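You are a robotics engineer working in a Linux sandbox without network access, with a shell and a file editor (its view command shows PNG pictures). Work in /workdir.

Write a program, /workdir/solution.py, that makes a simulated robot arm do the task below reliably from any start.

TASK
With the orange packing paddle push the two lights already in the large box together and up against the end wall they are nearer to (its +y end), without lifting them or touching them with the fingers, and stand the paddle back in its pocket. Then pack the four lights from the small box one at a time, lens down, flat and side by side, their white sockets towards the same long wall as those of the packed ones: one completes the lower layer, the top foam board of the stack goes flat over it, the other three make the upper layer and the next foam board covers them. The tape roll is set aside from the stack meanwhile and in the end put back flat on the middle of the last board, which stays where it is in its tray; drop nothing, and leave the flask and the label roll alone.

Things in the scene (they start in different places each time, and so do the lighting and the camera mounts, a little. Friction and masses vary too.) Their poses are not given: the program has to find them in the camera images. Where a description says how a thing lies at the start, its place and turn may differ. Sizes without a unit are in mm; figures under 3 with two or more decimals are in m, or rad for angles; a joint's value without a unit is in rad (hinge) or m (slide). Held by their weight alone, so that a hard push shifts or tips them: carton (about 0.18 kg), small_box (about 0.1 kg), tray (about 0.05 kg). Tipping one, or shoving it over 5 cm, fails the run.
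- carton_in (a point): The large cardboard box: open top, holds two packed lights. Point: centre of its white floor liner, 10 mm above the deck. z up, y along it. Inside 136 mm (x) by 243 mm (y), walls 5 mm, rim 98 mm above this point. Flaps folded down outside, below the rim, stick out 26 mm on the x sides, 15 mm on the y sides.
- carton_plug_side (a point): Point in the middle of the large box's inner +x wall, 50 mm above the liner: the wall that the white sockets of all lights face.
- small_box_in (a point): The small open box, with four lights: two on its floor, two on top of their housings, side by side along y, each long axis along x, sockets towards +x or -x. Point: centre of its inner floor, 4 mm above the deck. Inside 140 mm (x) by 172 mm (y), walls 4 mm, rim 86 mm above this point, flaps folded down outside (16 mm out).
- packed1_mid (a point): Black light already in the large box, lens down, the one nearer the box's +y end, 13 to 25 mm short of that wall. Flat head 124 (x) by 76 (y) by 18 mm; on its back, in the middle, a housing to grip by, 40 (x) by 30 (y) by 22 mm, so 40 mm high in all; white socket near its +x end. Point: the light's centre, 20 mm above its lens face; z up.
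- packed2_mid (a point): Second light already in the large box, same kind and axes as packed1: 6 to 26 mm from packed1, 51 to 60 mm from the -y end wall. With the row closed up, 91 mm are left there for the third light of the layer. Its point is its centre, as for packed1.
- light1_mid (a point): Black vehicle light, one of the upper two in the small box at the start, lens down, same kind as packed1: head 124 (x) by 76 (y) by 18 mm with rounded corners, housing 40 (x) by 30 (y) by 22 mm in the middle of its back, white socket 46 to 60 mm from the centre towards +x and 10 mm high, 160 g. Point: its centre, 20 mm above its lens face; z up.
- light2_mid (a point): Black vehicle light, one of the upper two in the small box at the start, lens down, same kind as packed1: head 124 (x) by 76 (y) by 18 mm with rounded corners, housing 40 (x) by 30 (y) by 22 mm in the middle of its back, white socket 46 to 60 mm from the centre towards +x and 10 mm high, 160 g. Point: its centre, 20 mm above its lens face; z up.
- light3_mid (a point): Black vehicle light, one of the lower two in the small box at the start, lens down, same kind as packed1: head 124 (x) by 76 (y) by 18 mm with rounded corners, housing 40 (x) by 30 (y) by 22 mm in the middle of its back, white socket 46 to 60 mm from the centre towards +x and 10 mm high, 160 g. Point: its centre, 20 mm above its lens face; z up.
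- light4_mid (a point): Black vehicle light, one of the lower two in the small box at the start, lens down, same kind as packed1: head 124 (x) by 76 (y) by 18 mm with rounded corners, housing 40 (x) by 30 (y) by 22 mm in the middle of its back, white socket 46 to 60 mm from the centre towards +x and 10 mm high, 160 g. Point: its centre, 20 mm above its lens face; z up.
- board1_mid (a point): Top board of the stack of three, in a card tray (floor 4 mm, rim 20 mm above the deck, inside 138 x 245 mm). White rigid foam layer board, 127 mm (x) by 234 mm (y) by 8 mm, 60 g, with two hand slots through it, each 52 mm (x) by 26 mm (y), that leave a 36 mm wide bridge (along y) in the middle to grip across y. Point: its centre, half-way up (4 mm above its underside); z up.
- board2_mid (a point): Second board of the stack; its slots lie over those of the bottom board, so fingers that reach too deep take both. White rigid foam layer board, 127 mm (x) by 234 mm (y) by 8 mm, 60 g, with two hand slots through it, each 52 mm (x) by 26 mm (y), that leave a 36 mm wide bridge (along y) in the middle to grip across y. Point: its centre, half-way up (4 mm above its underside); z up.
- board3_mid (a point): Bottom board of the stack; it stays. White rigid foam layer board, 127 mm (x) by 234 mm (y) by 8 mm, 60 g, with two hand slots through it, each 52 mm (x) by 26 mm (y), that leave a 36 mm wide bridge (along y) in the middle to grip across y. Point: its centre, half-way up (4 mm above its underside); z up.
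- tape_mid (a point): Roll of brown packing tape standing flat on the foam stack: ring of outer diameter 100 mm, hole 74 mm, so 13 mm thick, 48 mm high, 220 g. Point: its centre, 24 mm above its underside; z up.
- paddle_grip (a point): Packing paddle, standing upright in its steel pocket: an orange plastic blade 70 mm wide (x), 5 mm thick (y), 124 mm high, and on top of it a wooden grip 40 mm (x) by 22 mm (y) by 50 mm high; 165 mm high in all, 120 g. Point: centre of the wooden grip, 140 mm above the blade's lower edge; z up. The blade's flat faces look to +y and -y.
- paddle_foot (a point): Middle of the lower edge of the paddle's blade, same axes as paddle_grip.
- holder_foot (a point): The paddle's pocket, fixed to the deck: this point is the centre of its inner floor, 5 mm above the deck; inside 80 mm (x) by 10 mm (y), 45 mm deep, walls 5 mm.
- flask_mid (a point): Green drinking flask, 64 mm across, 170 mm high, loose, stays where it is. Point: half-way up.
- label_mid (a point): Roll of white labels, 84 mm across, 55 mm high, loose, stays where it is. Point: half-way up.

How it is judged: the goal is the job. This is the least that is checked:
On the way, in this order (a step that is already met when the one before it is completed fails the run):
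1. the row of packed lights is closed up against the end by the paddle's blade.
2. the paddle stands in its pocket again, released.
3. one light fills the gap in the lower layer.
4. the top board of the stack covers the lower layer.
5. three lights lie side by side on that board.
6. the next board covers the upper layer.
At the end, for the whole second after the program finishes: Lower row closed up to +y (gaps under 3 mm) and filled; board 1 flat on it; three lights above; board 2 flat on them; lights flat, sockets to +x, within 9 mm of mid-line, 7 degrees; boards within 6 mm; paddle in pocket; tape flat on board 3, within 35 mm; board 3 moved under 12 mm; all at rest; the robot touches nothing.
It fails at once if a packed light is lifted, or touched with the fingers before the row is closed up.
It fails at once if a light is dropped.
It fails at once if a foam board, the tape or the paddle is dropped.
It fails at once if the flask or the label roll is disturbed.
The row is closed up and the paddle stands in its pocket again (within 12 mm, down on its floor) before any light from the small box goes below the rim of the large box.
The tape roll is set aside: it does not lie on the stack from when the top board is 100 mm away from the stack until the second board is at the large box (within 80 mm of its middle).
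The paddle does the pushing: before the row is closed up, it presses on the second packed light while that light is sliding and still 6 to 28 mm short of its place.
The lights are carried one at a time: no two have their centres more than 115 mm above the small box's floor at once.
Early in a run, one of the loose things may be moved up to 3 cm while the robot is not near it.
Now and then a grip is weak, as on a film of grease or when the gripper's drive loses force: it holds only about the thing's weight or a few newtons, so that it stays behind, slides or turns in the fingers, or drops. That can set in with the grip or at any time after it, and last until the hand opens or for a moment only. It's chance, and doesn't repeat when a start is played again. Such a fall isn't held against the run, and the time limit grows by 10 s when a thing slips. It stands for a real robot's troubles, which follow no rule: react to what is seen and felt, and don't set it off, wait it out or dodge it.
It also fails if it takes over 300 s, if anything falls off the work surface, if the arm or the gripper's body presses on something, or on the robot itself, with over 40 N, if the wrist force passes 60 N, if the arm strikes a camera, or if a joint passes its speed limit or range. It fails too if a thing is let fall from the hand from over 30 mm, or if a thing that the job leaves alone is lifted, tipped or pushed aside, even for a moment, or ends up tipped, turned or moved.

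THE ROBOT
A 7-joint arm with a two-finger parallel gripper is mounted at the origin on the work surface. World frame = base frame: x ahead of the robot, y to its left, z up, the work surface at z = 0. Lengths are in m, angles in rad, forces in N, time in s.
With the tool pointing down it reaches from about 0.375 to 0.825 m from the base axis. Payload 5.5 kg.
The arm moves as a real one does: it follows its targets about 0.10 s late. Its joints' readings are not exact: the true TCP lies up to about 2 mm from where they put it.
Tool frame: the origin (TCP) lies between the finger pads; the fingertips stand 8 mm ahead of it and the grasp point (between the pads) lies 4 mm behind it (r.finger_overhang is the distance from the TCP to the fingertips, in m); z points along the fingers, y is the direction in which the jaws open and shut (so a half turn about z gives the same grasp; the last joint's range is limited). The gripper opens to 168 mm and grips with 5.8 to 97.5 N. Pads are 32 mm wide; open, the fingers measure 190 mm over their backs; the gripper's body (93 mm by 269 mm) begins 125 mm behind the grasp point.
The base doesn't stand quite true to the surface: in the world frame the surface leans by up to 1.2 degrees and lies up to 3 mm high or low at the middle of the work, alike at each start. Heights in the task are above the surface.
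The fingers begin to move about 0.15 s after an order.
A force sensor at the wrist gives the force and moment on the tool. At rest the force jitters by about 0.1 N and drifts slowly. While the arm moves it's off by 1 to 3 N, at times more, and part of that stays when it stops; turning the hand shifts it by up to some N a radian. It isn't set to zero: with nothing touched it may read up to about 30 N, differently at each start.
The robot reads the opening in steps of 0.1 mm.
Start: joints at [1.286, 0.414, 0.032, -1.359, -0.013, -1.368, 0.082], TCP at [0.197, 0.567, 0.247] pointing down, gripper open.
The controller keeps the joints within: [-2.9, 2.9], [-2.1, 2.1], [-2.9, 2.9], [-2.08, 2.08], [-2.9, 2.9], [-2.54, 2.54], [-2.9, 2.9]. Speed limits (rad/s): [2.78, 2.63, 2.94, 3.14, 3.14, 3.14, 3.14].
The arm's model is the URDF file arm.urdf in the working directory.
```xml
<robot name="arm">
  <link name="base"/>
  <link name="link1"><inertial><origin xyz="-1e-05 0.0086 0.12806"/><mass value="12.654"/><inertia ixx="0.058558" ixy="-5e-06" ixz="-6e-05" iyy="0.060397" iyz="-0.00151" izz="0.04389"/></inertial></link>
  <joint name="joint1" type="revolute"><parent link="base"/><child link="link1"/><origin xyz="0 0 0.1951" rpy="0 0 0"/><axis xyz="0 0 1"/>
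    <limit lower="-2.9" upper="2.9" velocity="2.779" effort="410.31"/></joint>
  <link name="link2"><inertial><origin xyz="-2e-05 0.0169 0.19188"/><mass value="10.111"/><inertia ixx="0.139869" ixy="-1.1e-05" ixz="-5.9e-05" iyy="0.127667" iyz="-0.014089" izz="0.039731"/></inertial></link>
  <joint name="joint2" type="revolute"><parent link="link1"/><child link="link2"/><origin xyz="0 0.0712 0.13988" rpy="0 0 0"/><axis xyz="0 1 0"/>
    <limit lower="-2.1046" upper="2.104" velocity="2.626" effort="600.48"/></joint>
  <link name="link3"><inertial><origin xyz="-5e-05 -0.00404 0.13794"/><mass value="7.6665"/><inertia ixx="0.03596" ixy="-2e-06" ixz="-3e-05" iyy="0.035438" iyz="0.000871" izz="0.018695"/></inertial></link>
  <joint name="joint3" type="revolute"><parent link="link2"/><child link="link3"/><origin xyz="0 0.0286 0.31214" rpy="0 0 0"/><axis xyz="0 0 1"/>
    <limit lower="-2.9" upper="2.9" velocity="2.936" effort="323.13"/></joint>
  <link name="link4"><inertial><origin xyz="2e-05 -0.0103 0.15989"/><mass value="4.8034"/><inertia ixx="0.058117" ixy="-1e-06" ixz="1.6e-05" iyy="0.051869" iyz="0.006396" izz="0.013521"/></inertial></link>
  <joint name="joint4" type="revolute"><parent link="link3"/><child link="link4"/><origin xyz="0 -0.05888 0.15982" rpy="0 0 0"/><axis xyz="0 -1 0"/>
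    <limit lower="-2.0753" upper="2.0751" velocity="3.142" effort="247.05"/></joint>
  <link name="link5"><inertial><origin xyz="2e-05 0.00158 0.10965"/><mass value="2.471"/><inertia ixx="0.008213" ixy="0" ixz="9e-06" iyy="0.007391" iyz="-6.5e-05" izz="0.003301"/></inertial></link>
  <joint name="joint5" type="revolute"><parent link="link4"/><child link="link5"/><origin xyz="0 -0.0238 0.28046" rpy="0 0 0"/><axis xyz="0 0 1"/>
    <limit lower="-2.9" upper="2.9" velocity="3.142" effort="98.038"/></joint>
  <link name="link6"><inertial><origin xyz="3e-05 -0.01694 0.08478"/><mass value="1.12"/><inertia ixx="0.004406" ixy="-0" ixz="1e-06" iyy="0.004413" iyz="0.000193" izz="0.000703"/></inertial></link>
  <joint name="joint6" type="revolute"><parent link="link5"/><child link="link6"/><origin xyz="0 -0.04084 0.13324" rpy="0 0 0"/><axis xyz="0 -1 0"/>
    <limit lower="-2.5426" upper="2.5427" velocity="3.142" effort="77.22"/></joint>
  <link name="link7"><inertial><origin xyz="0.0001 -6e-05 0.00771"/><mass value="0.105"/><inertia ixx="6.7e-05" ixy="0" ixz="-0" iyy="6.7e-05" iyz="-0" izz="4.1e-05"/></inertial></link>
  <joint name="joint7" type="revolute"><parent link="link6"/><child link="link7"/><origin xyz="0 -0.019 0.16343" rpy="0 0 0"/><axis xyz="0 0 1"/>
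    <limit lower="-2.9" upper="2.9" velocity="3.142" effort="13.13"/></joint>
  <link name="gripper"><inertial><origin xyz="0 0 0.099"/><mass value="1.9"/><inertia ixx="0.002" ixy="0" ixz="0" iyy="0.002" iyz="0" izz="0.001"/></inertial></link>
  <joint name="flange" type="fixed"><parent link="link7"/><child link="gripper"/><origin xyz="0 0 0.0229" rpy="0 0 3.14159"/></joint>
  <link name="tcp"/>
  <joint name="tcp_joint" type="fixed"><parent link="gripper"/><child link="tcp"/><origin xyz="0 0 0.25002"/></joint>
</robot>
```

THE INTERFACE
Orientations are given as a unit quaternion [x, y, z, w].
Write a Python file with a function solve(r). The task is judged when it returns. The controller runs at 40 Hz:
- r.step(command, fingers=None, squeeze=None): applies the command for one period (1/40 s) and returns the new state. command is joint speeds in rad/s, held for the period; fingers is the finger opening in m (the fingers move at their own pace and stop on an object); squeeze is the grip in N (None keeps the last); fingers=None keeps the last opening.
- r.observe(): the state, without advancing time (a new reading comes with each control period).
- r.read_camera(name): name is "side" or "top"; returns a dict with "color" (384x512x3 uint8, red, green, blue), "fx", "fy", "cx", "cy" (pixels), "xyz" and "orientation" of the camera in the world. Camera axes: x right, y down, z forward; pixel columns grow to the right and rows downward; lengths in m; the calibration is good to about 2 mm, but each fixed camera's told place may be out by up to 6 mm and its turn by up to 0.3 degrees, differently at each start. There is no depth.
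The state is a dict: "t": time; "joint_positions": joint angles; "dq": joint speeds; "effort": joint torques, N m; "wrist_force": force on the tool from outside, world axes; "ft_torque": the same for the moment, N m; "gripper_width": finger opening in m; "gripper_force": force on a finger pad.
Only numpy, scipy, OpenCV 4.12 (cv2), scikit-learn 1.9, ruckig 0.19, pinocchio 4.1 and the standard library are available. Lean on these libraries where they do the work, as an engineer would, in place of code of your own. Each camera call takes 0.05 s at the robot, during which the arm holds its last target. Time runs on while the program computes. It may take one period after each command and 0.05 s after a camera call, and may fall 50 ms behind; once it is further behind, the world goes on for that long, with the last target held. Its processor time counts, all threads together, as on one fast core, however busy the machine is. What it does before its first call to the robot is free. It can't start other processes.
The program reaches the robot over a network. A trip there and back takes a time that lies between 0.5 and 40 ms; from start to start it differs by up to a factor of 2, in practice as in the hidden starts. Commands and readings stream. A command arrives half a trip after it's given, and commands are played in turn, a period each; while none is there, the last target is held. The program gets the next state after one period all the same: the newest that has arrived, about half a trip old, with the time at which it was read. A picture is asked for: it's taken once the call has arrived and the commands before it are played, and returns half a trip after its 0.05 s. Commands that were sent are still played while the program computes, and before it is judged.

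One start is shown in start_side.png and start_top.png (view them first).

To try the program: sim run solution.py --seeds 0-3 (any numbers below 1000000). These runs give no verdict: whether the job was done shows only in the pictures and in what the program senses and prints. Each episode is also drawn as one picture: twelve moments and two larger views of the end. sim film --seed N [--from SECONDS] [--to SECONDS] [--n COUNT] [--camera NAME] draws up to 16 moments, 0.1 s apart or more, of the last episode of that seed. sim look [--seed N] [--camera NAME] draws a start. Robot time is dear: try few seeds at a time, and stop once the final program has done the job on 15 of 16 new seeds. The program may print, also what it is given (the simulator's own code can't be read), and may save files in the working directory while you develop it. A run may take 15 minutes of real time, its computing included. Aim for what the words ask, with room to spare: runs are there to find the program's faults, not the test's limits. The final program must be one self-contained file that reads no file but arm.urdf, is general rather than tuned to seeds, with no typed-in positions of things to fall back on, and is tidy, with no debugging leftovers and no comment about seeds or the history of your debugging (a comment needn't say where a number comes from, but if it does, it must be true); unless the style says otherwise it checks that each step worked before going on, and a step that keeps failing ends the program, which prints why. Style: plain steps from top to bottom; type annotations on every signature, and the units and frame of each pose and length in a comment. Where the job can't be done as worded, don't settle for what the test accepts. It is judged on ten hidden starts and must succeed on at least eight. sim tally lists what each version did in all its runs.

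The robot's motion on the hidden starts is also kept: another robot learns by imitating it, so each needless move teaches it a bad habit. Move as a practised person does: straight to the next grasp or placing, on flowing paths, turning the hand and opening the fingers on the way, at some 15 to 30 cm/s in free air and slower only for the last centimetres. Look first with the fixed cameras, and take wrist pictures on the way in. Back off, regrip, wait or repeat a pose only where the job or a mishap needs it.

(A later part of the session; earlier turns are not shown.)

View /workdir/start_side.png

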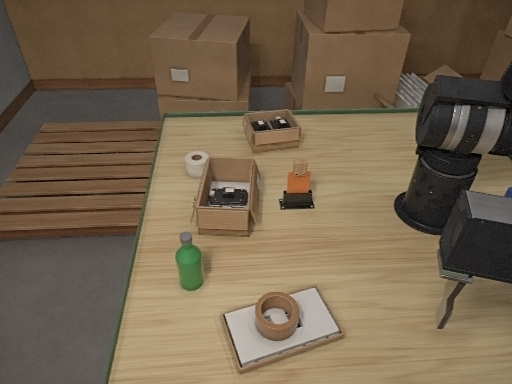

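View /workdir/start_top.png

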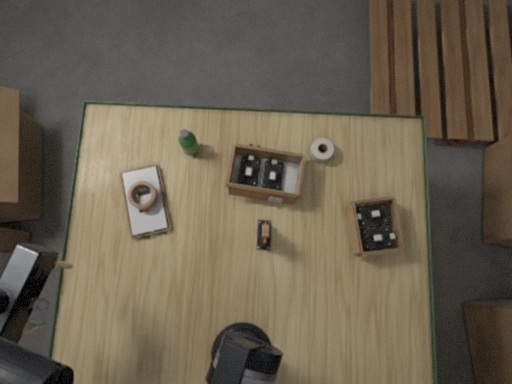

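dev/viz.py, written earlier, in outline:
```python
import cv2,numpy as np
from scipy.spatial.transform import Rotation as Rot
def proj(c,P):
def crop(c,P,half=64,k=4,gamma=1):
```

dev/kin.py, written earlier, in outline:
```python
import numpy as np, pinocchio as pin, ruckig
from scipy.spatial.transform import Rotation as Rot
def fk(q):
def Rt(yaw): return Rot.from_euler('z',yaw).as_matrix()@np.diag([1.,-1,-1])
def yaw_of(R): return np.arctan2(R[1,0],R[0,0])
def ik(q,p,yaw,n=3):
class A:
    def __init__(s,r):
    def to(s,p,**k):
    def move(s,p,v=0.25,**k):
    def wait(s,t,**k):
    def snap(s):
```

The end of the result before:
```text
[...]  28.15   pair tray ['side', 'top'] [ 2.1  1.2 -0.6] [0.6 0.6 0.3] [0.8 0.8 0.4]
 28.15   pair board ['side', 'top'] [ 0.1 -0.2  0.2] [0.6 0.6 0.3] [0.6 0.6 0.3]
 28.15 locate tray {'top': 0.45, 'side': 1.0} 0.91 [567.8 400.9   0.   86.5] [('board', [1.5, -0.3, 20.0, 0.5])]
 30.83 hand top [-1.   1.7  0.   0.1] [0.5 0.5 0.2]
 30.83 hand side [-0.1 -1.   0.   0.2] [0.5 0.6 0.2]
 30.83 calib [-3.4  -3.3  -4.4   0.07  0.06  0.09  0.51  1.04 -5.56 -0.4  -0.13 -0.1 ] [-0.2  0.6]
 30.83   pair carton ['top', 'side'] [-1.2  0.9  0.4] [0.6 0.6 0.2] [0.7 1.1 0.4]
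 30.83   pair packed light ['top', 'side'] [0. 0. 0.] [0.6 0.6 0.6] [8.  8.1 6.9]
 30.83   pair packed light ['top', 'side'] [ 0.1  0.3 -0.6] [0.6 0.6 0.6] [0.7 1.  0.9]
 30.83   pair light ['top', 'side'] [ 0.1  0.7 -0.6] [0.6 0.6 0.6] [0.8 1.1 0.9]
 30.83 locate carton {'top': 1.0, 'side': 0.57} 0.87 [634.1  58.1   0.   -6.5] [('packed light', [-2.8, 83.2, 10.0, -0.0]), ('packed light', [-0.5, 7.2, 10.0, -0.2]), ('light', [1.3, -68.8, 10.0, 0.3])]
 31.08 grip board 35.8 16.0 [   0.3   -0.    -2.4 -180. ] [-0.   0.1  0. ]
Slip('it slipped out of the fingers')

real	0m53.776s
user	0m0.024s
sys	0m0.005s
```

```bash
cd /workdir; sim film --seed 0 --from 30.6 --to 31.9 --n 8 --camera side; cat > dev/pl.py <<'E'
import sys,pickle; sys.path.insert(0,'/workdir/dev')
from viz import *; import kin
steps,pics,scenes=pickle.load(open(f'/workdir/dev/runs/{sys.argv[1]}.pk','rb'))
t=np.array([s[3]['t'] for s in steps]); q=pics[0][2]['joint_positions']+np.cumsum([s[0] for s in steps],0)/40
P=np.array([kin.fk(x).translation for x in q]); Q=np.array([kin.fk(s[3]['joint_positions']).translation for s in steps])
F=np.array([s[3]['wrist_force'] for s in steps]); T=np.array([s[3]['ft_torque'] for s in steps]); w=np.array([[s[3]['gripper_width'],s[1]] for s in steps]); g=np.array([s[3]['gripper_force'] for s in steps])
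m=(t>=float(sys.argv[2]))&(t<=float(sys.argv[3])); V=np.linalg.norm(np.gradient(Q,t,axis=0),axis=1)
if len(sys.argv)>4:
    for i in np.flatnonzero(m): print(round(t[i],3),(Q[i]*1e3).round(1),(F[i]-F[m][0]).round(1),(T[i]-T[m][0]).round(2),round(w[i,0]*1e3,1),round(g[i],1))
plot([('p',Q[m]),('v',V[m]),('err4',(Q-np.roll(P,4,0))[m].clip(-.004,.004)),('F',(F-F[0])[m]),('T',(T-T[m][0])[m]),('w',w[m]),('gf',g[m])],t[m],'/workdir/dev/b.png')
E
python dev/pl.py 28053 30.6 32 p; python dev/pl.py 28053 0 32
```

View /workdir/dev/b.png

View /workdir/pics/film_34_0.png

```text
picture: /workdir/pics/part_0_0.png
30.608 [569.2 402.7  33. ] [0. 0. 0.] [0. 0. 0.] 51.1 0.0
30.633 [569.1 402.6  32.4] [-0.8 -0.2 -0.4] [-0.    0.01  0.  ] 51.1 0.0
30.658 [569.  402.5  31.9] [-0.3 -0.1  0.2] [-0.    0.02  0.  ] 51.1 0.0
30.683 [568.8 402.4  31.4] [-0.6  0.1  0.4] [-0.01  0.03 -0.  ] 51.1 0.0
30.708 [568.8 402.4  31.2] [-0.5  0.3  0.2] [-0.01  0.02  0.  ] 51.1 0.0
30.733 [568.7 402.4  31. ] [-0.5  0.3  0.3] [-0.01  0.02 -0.  ] 51.1 0.0
30.758 [568.7 402.4  30.9] [-0.3  0.4  0.5] [0.   0.01 0.01] 51.1 0.0
30.783 [568.8 402.4  30.9] [-0.2  0.7  0.6] [-0.    0.01  0.  ] 51.1 0.0
30.808 [568.8 402.4  30.9] [-0.4  0.4  0.8] [0.   0.   0.01] 49.4 0.0
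30.833 [568.8 402.4  30.9] [0.  0.4 0.4] [-0.    0.01  0.  ] 46.2 0.0
31.058 [568.8 402.4  30.9] [-0.2  0.3  0.6] [-0.01  0.01  0.01] 35.8 16.0
31.083 [568.8 402.4  30.9] [-0.2  0.3  0.4] [0.   0.01 0.02] 35.8 16.0
31.108 [568.8 402.4  30.9] [-0.2  0.2  0.6] [-0.    0.02  0.  ] 35.9 6.9
31.133 [568.8 402.4  30.9] [-0.3  0.3  0.7] [0. 0. 0.] 35.9 4.8
31.158 [568.8 402.4  30.9] [-0.2  0.5  0.7] [-0.    0.01 -0.  ] 35.9 4.2
31.183 [568.8 402.4  30.9] [-0.3  0.3  0.7] [-0.    0.02  0.  ] 35.9 4.0
31.208 [568.8 402.4  30.9] [-0.3  0.3  0.7] [-0.    0.01  0.  ] 35.9 3.9
31.233 [568.8 402.4  30.9] [0.1 0.6 0.7] [-0.    0.01  0.  ] 35.9 3.9
31.258 [568.8 402.4  30.9] [-0.3  0.3  0.8] [-0.    0.01  0.  ] 35.9 3.9
31.283 [568.8 402.4  30.9] [-0.2  0.4  0.8] [-0.    0.01 -0.  ] 35.9 3.9
31.308 [568.8 402.4  31. ] [ 1.2  1.4 -0.7] [ 0.1  -0.12 -0.  ] 35.9 3.9
31.333 [568.4 402.1  31.2] [ 0.5  0.9 -0.5] [ 0.08 -0.1   0.  ] 35.9 3.9
31.358 [567.7 401.4  32. ] [-0.4  0.4 -2.4] [ 0.01 -0.01  0.01] 35.9 3.9
31.383 [566.9 400.8  33.5] [-0.8  0.1 -3. ] [-0.02  0.05  0.01] 35.9 3.9
31.408 [566.4 400.3  35.6] [-1.2 -0.4 -2. ] [-0.01  0.2   0.01] 34.7 2.9
31.433 [566.3 400.1  38.5] [-1.1 -1.5 -1.3] [-0.03  0.06 -0.  ] 29.2 0.0
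31.458 [566.4 400.1  42.1] [-2.8 -0.2  0. ] [-0.11  0.19  0.01] 25.9 0.0
31.483 [567.3 400.8  45.9] [-3.1 -1.8  5.6] [-0.19  0.21  0.  ] 23.9 0.0
```

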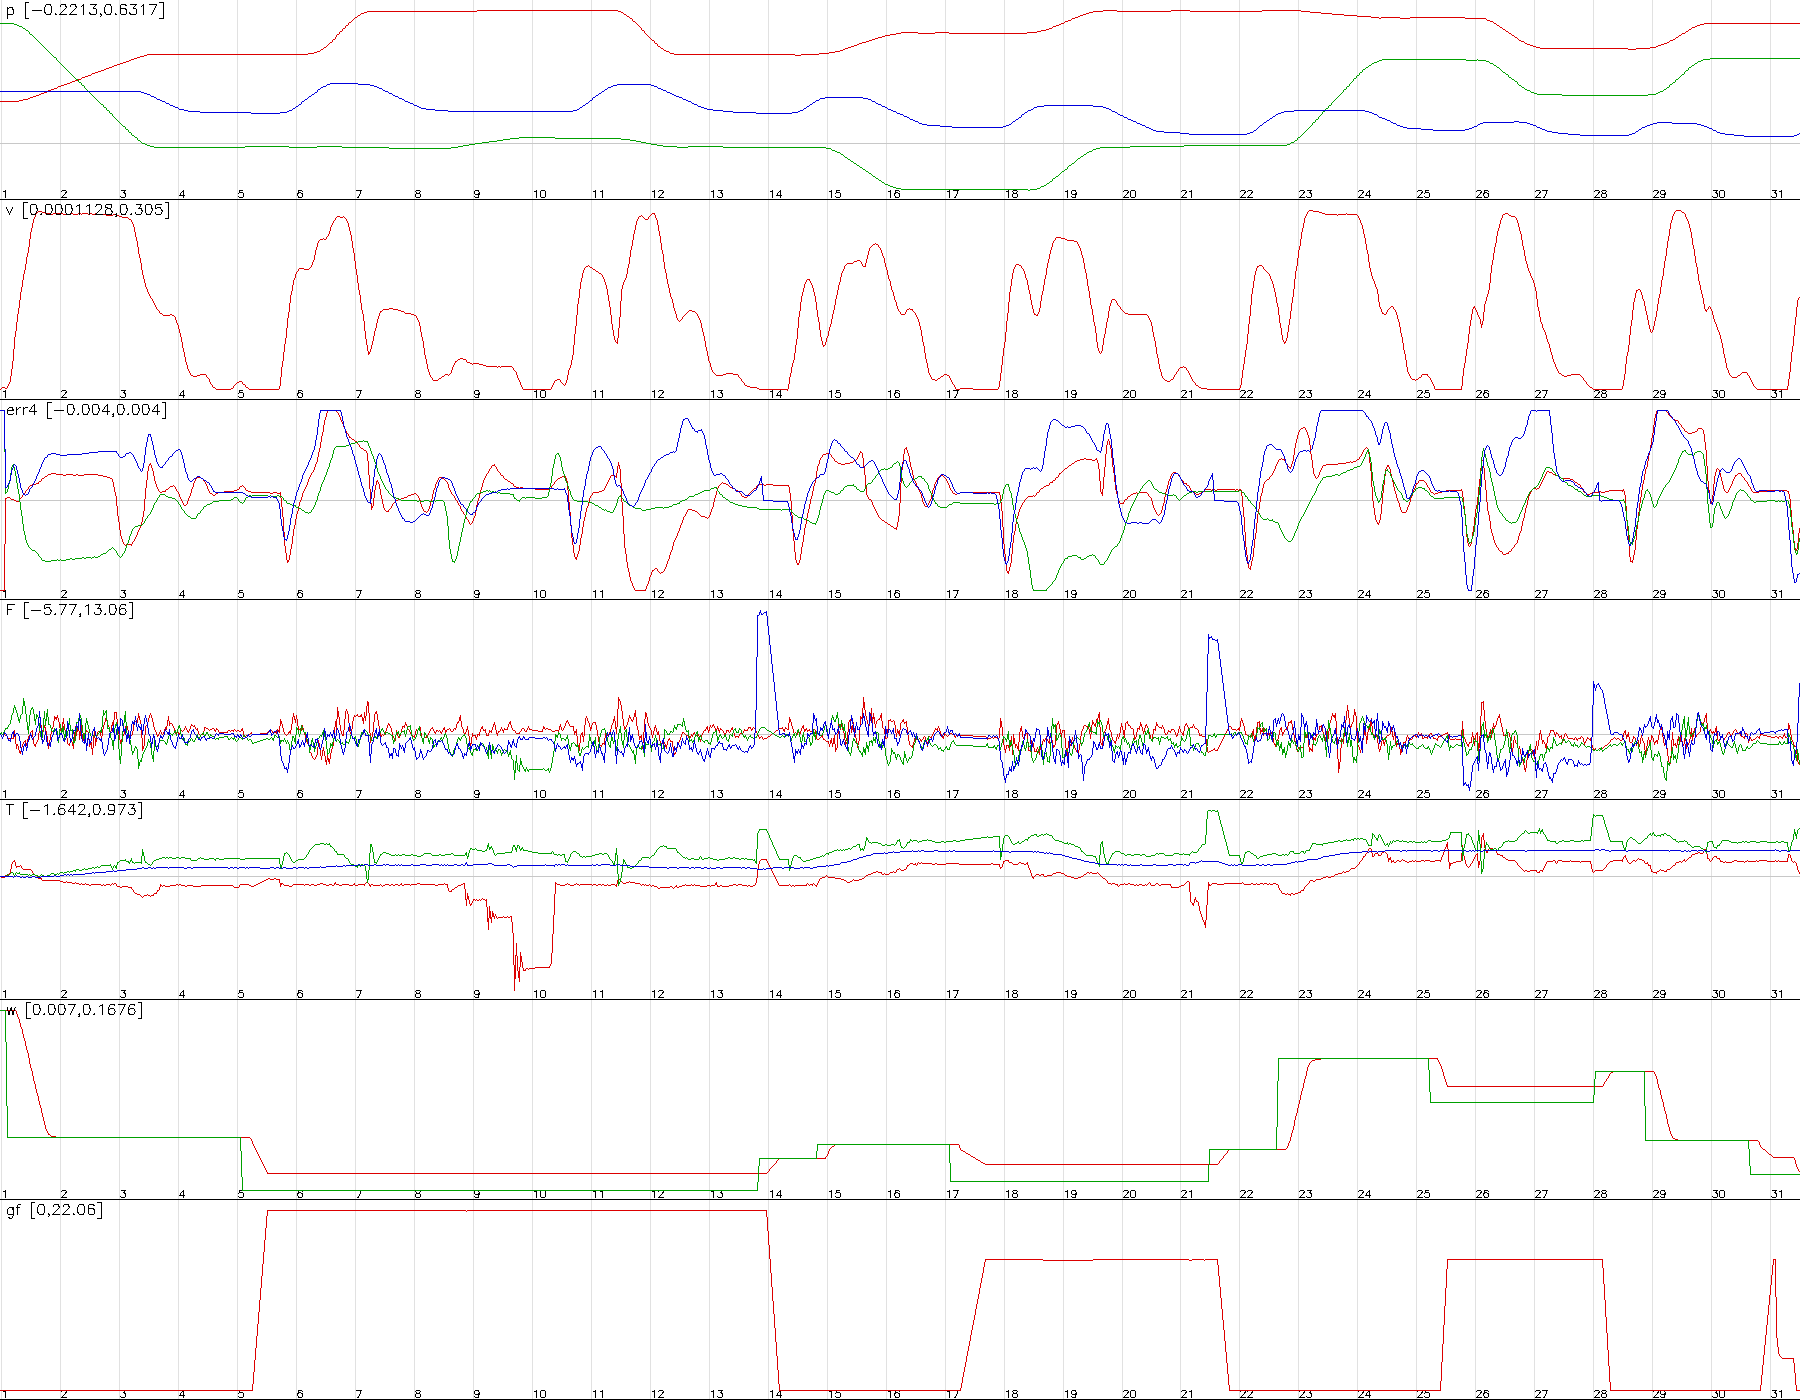

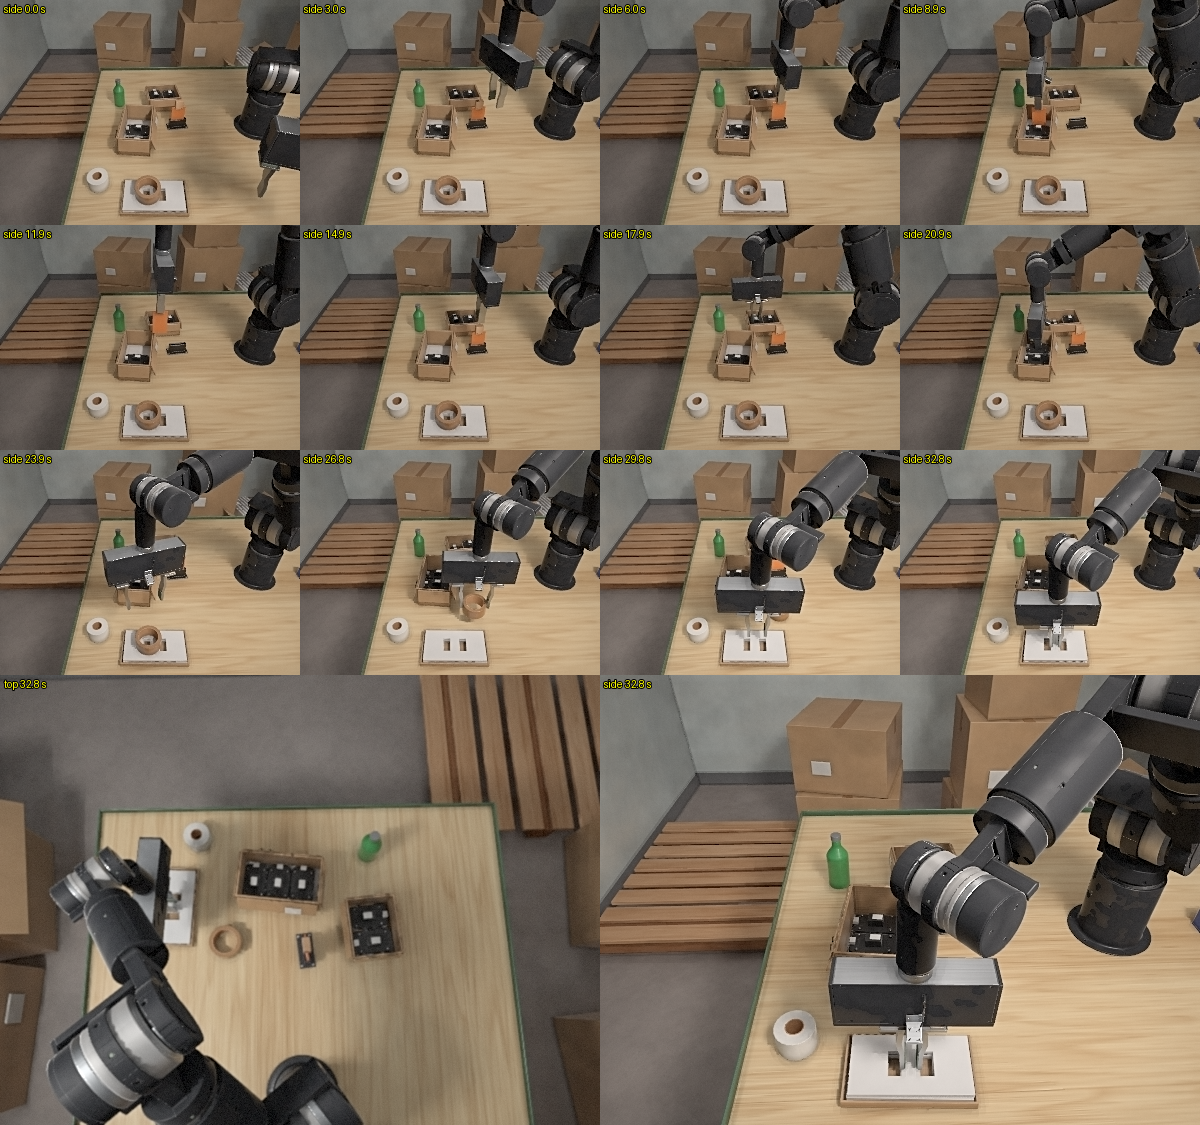

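```bash
cd /workdir/dev; cat > lag.py <<'E'
import sys,pickle,numpy as np,kin
np.set_printoptions(suppress=True,linewidth=200)
for key in sys.argv[1:]:
  steps,pics,scenes=pickle.load(open(f'runs/{key}.pk','rb'))
  t=np.array([s[3]['t'] for s in steps]); v=np.array([s[0] for s in steps]); q=pics[0][2]['joint_positions']+np.cumsum(v,0)/40; Q=np.array([s[3]['joint_positions'] for s in steps])
  ok=np.array([i>30 and t[i]-t[i-25]<25*.025+.01 for i in range(len(t))]); I=np.flatnonzero(ok)
  for j in (0,1,3,5,6):
    X=np.stack([v[I-k,j] for k in range(20)],1)/40; X=np.c_[X,np.tanh(v[I-4,j]*200),np.ones(len(I))]; e=q[I,j]-Q[I,j]
    c=np.linalg.solve(X.T@X+1e-7*np.eye(22),X.T@e); print(j,'lag',round(c[:20].sum()/40,4),c[:20].round(2),(c[20:]*1e3).round(2),'res mrad',round((e-X@c).std()*1e3,2))
E
python lag.py 28053
```

```text
0 lag 0.0894 [-1.1   3.07  1.14  0.45  0.51  0.69 -0.04 -0.35 -0.43 -0.32  0.19  0.28 -0.11 -0.37 -0.26  0.05 -0.02 -0.02  0.4  -0.16] [2.67 0.15] res mrad 1.46
1 lag 0.0938 [ 1.27  0.76  0.74  0.77  0.2   0.78  1.15 -3.34  2.31  0.46 -1.04 -0.49  0.34  0.19  0.43 -0.47 -2.03 -0.01  5.54 -3.8 ] [0.46 2.39] res mrad 2.01
3 lag 0.0928 [ 1.04  0.89  0.77  0.75 -0.15  0.4   0.34 -0.07 -0.06 -0.03  0.19 -0.02 -0.71 -0.18  0.37  0.23  0.37  0.35 -1.82  1.05] [ 0.66 -0.43] res mrad 1.11
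5 lag 0.0977 [ 1.38  0.72  0.49  0.54  0.08  0.5   0.52 -1.26  1.21  0.13 -0.54  0.09  0.17 -0.15 -0.25  0.44  0.33 -0.61 -0.07  0.18] [0.79 0.4 ] res mrad 1.91
6 lag 0.0902 [ 0.44  1.8   0.38  0.32  0.03  0.47 -0.25  0.43  0.01 -0.23  0.04  0.22  0.02 -0.1  -0.04 -0.03  0.07  0.05  0.02 -0.06] [ 0.81 -0.33] res mrad 0.62
```

```bash
cd /workdir/dev; python -c "
import pickle,numpy as np
from viz import *
steps,pics,scenes=pickle.load(open('runs/28053.pk','rb'))
t=np.array([s[3]['t'] for s in steps]); v=np.array([s[0] for s in steps]); q=pics[0][2]['joint_positions']+np.cumsum(v,0)/40; Q=np.array([s[3]['joint_positions'] for s in steps])
m=(t>13)&(t<26); d=.3*np.roll(q,3,0)+.7*np.roll(q,4,0)
S=[]
for j in (0,1,3,5): S+=[(f'v{j}',v[m,j]),(f'e{j}',(d-Q)[m,j]*1e3)]
plot(S,t[m],'b.png',H=160)
"
```

View /workdir/dev/b.png

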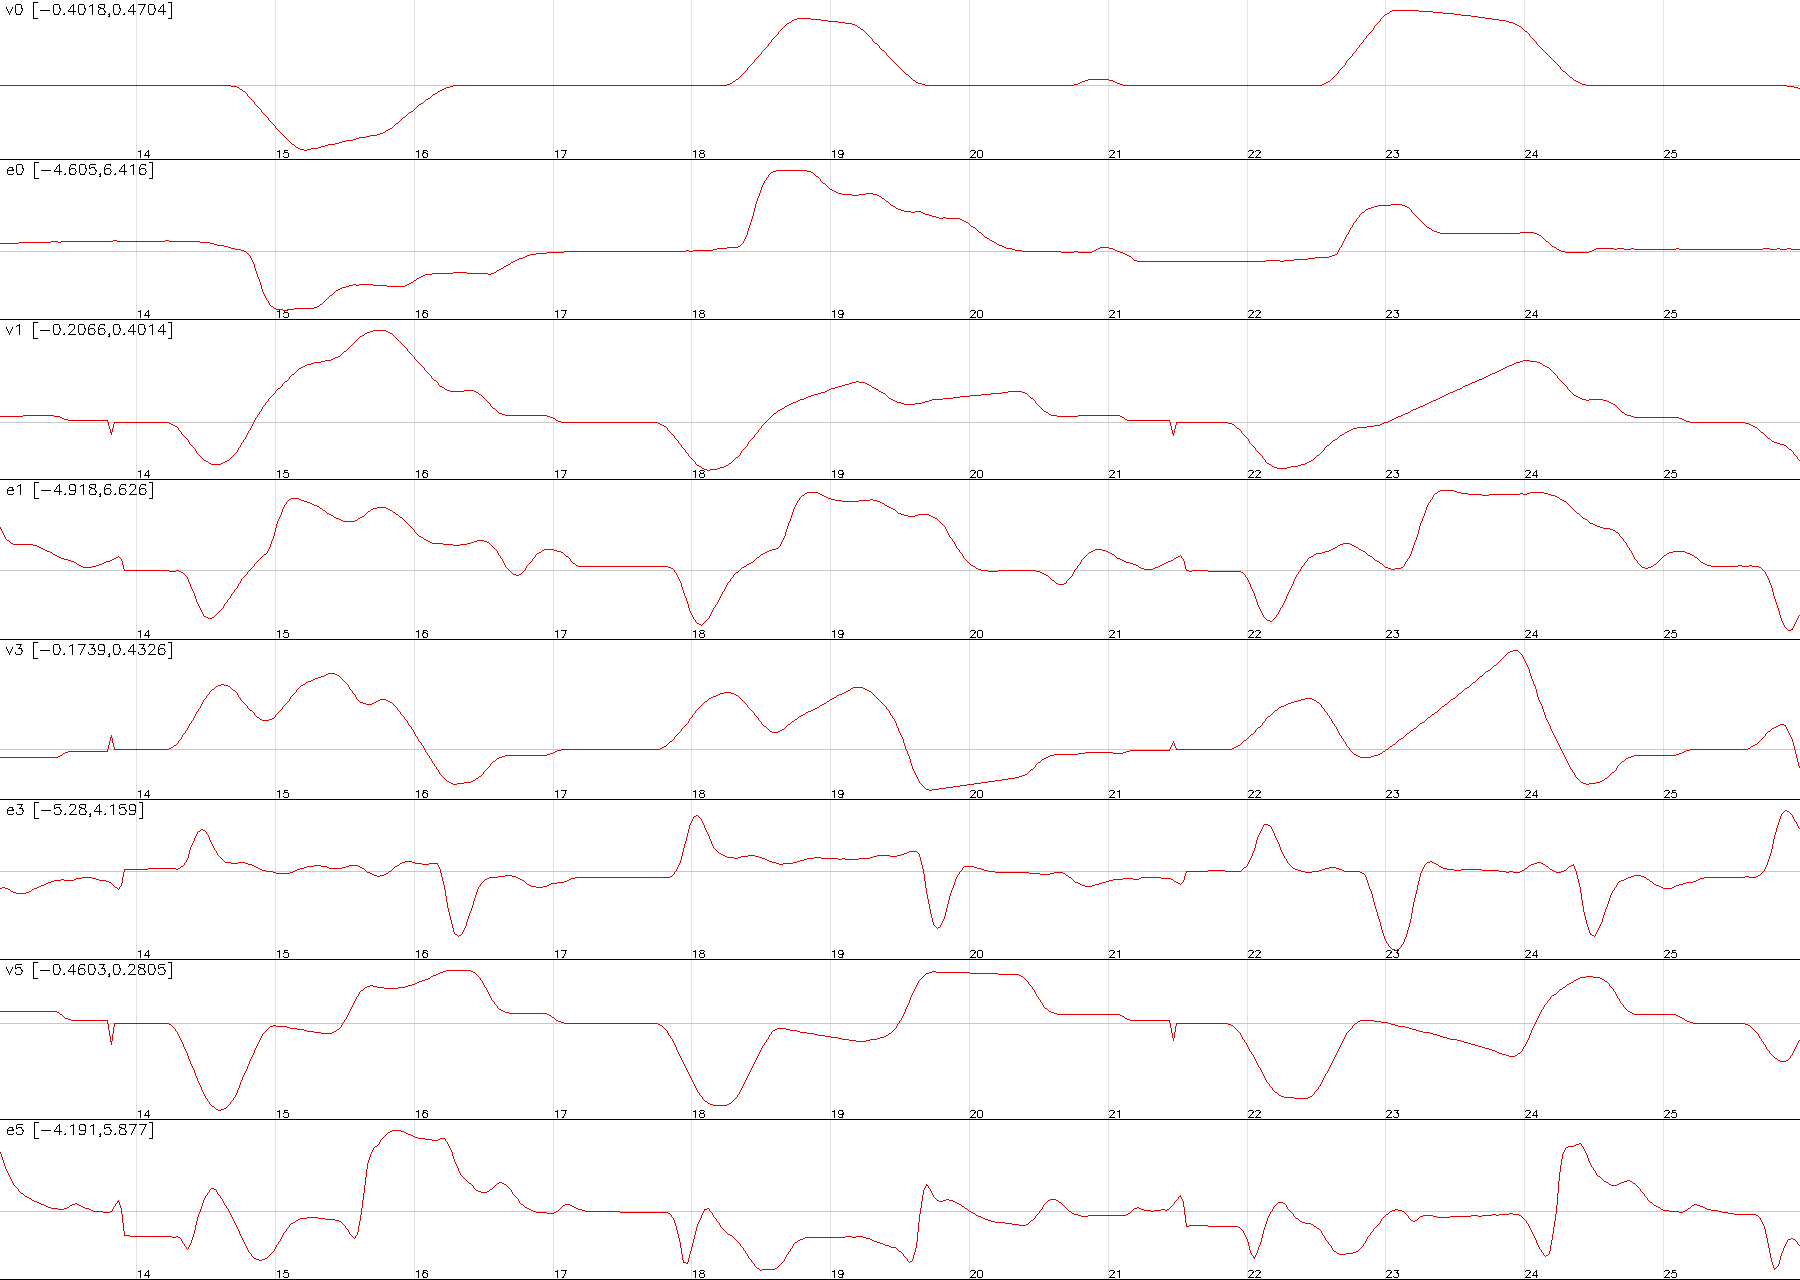

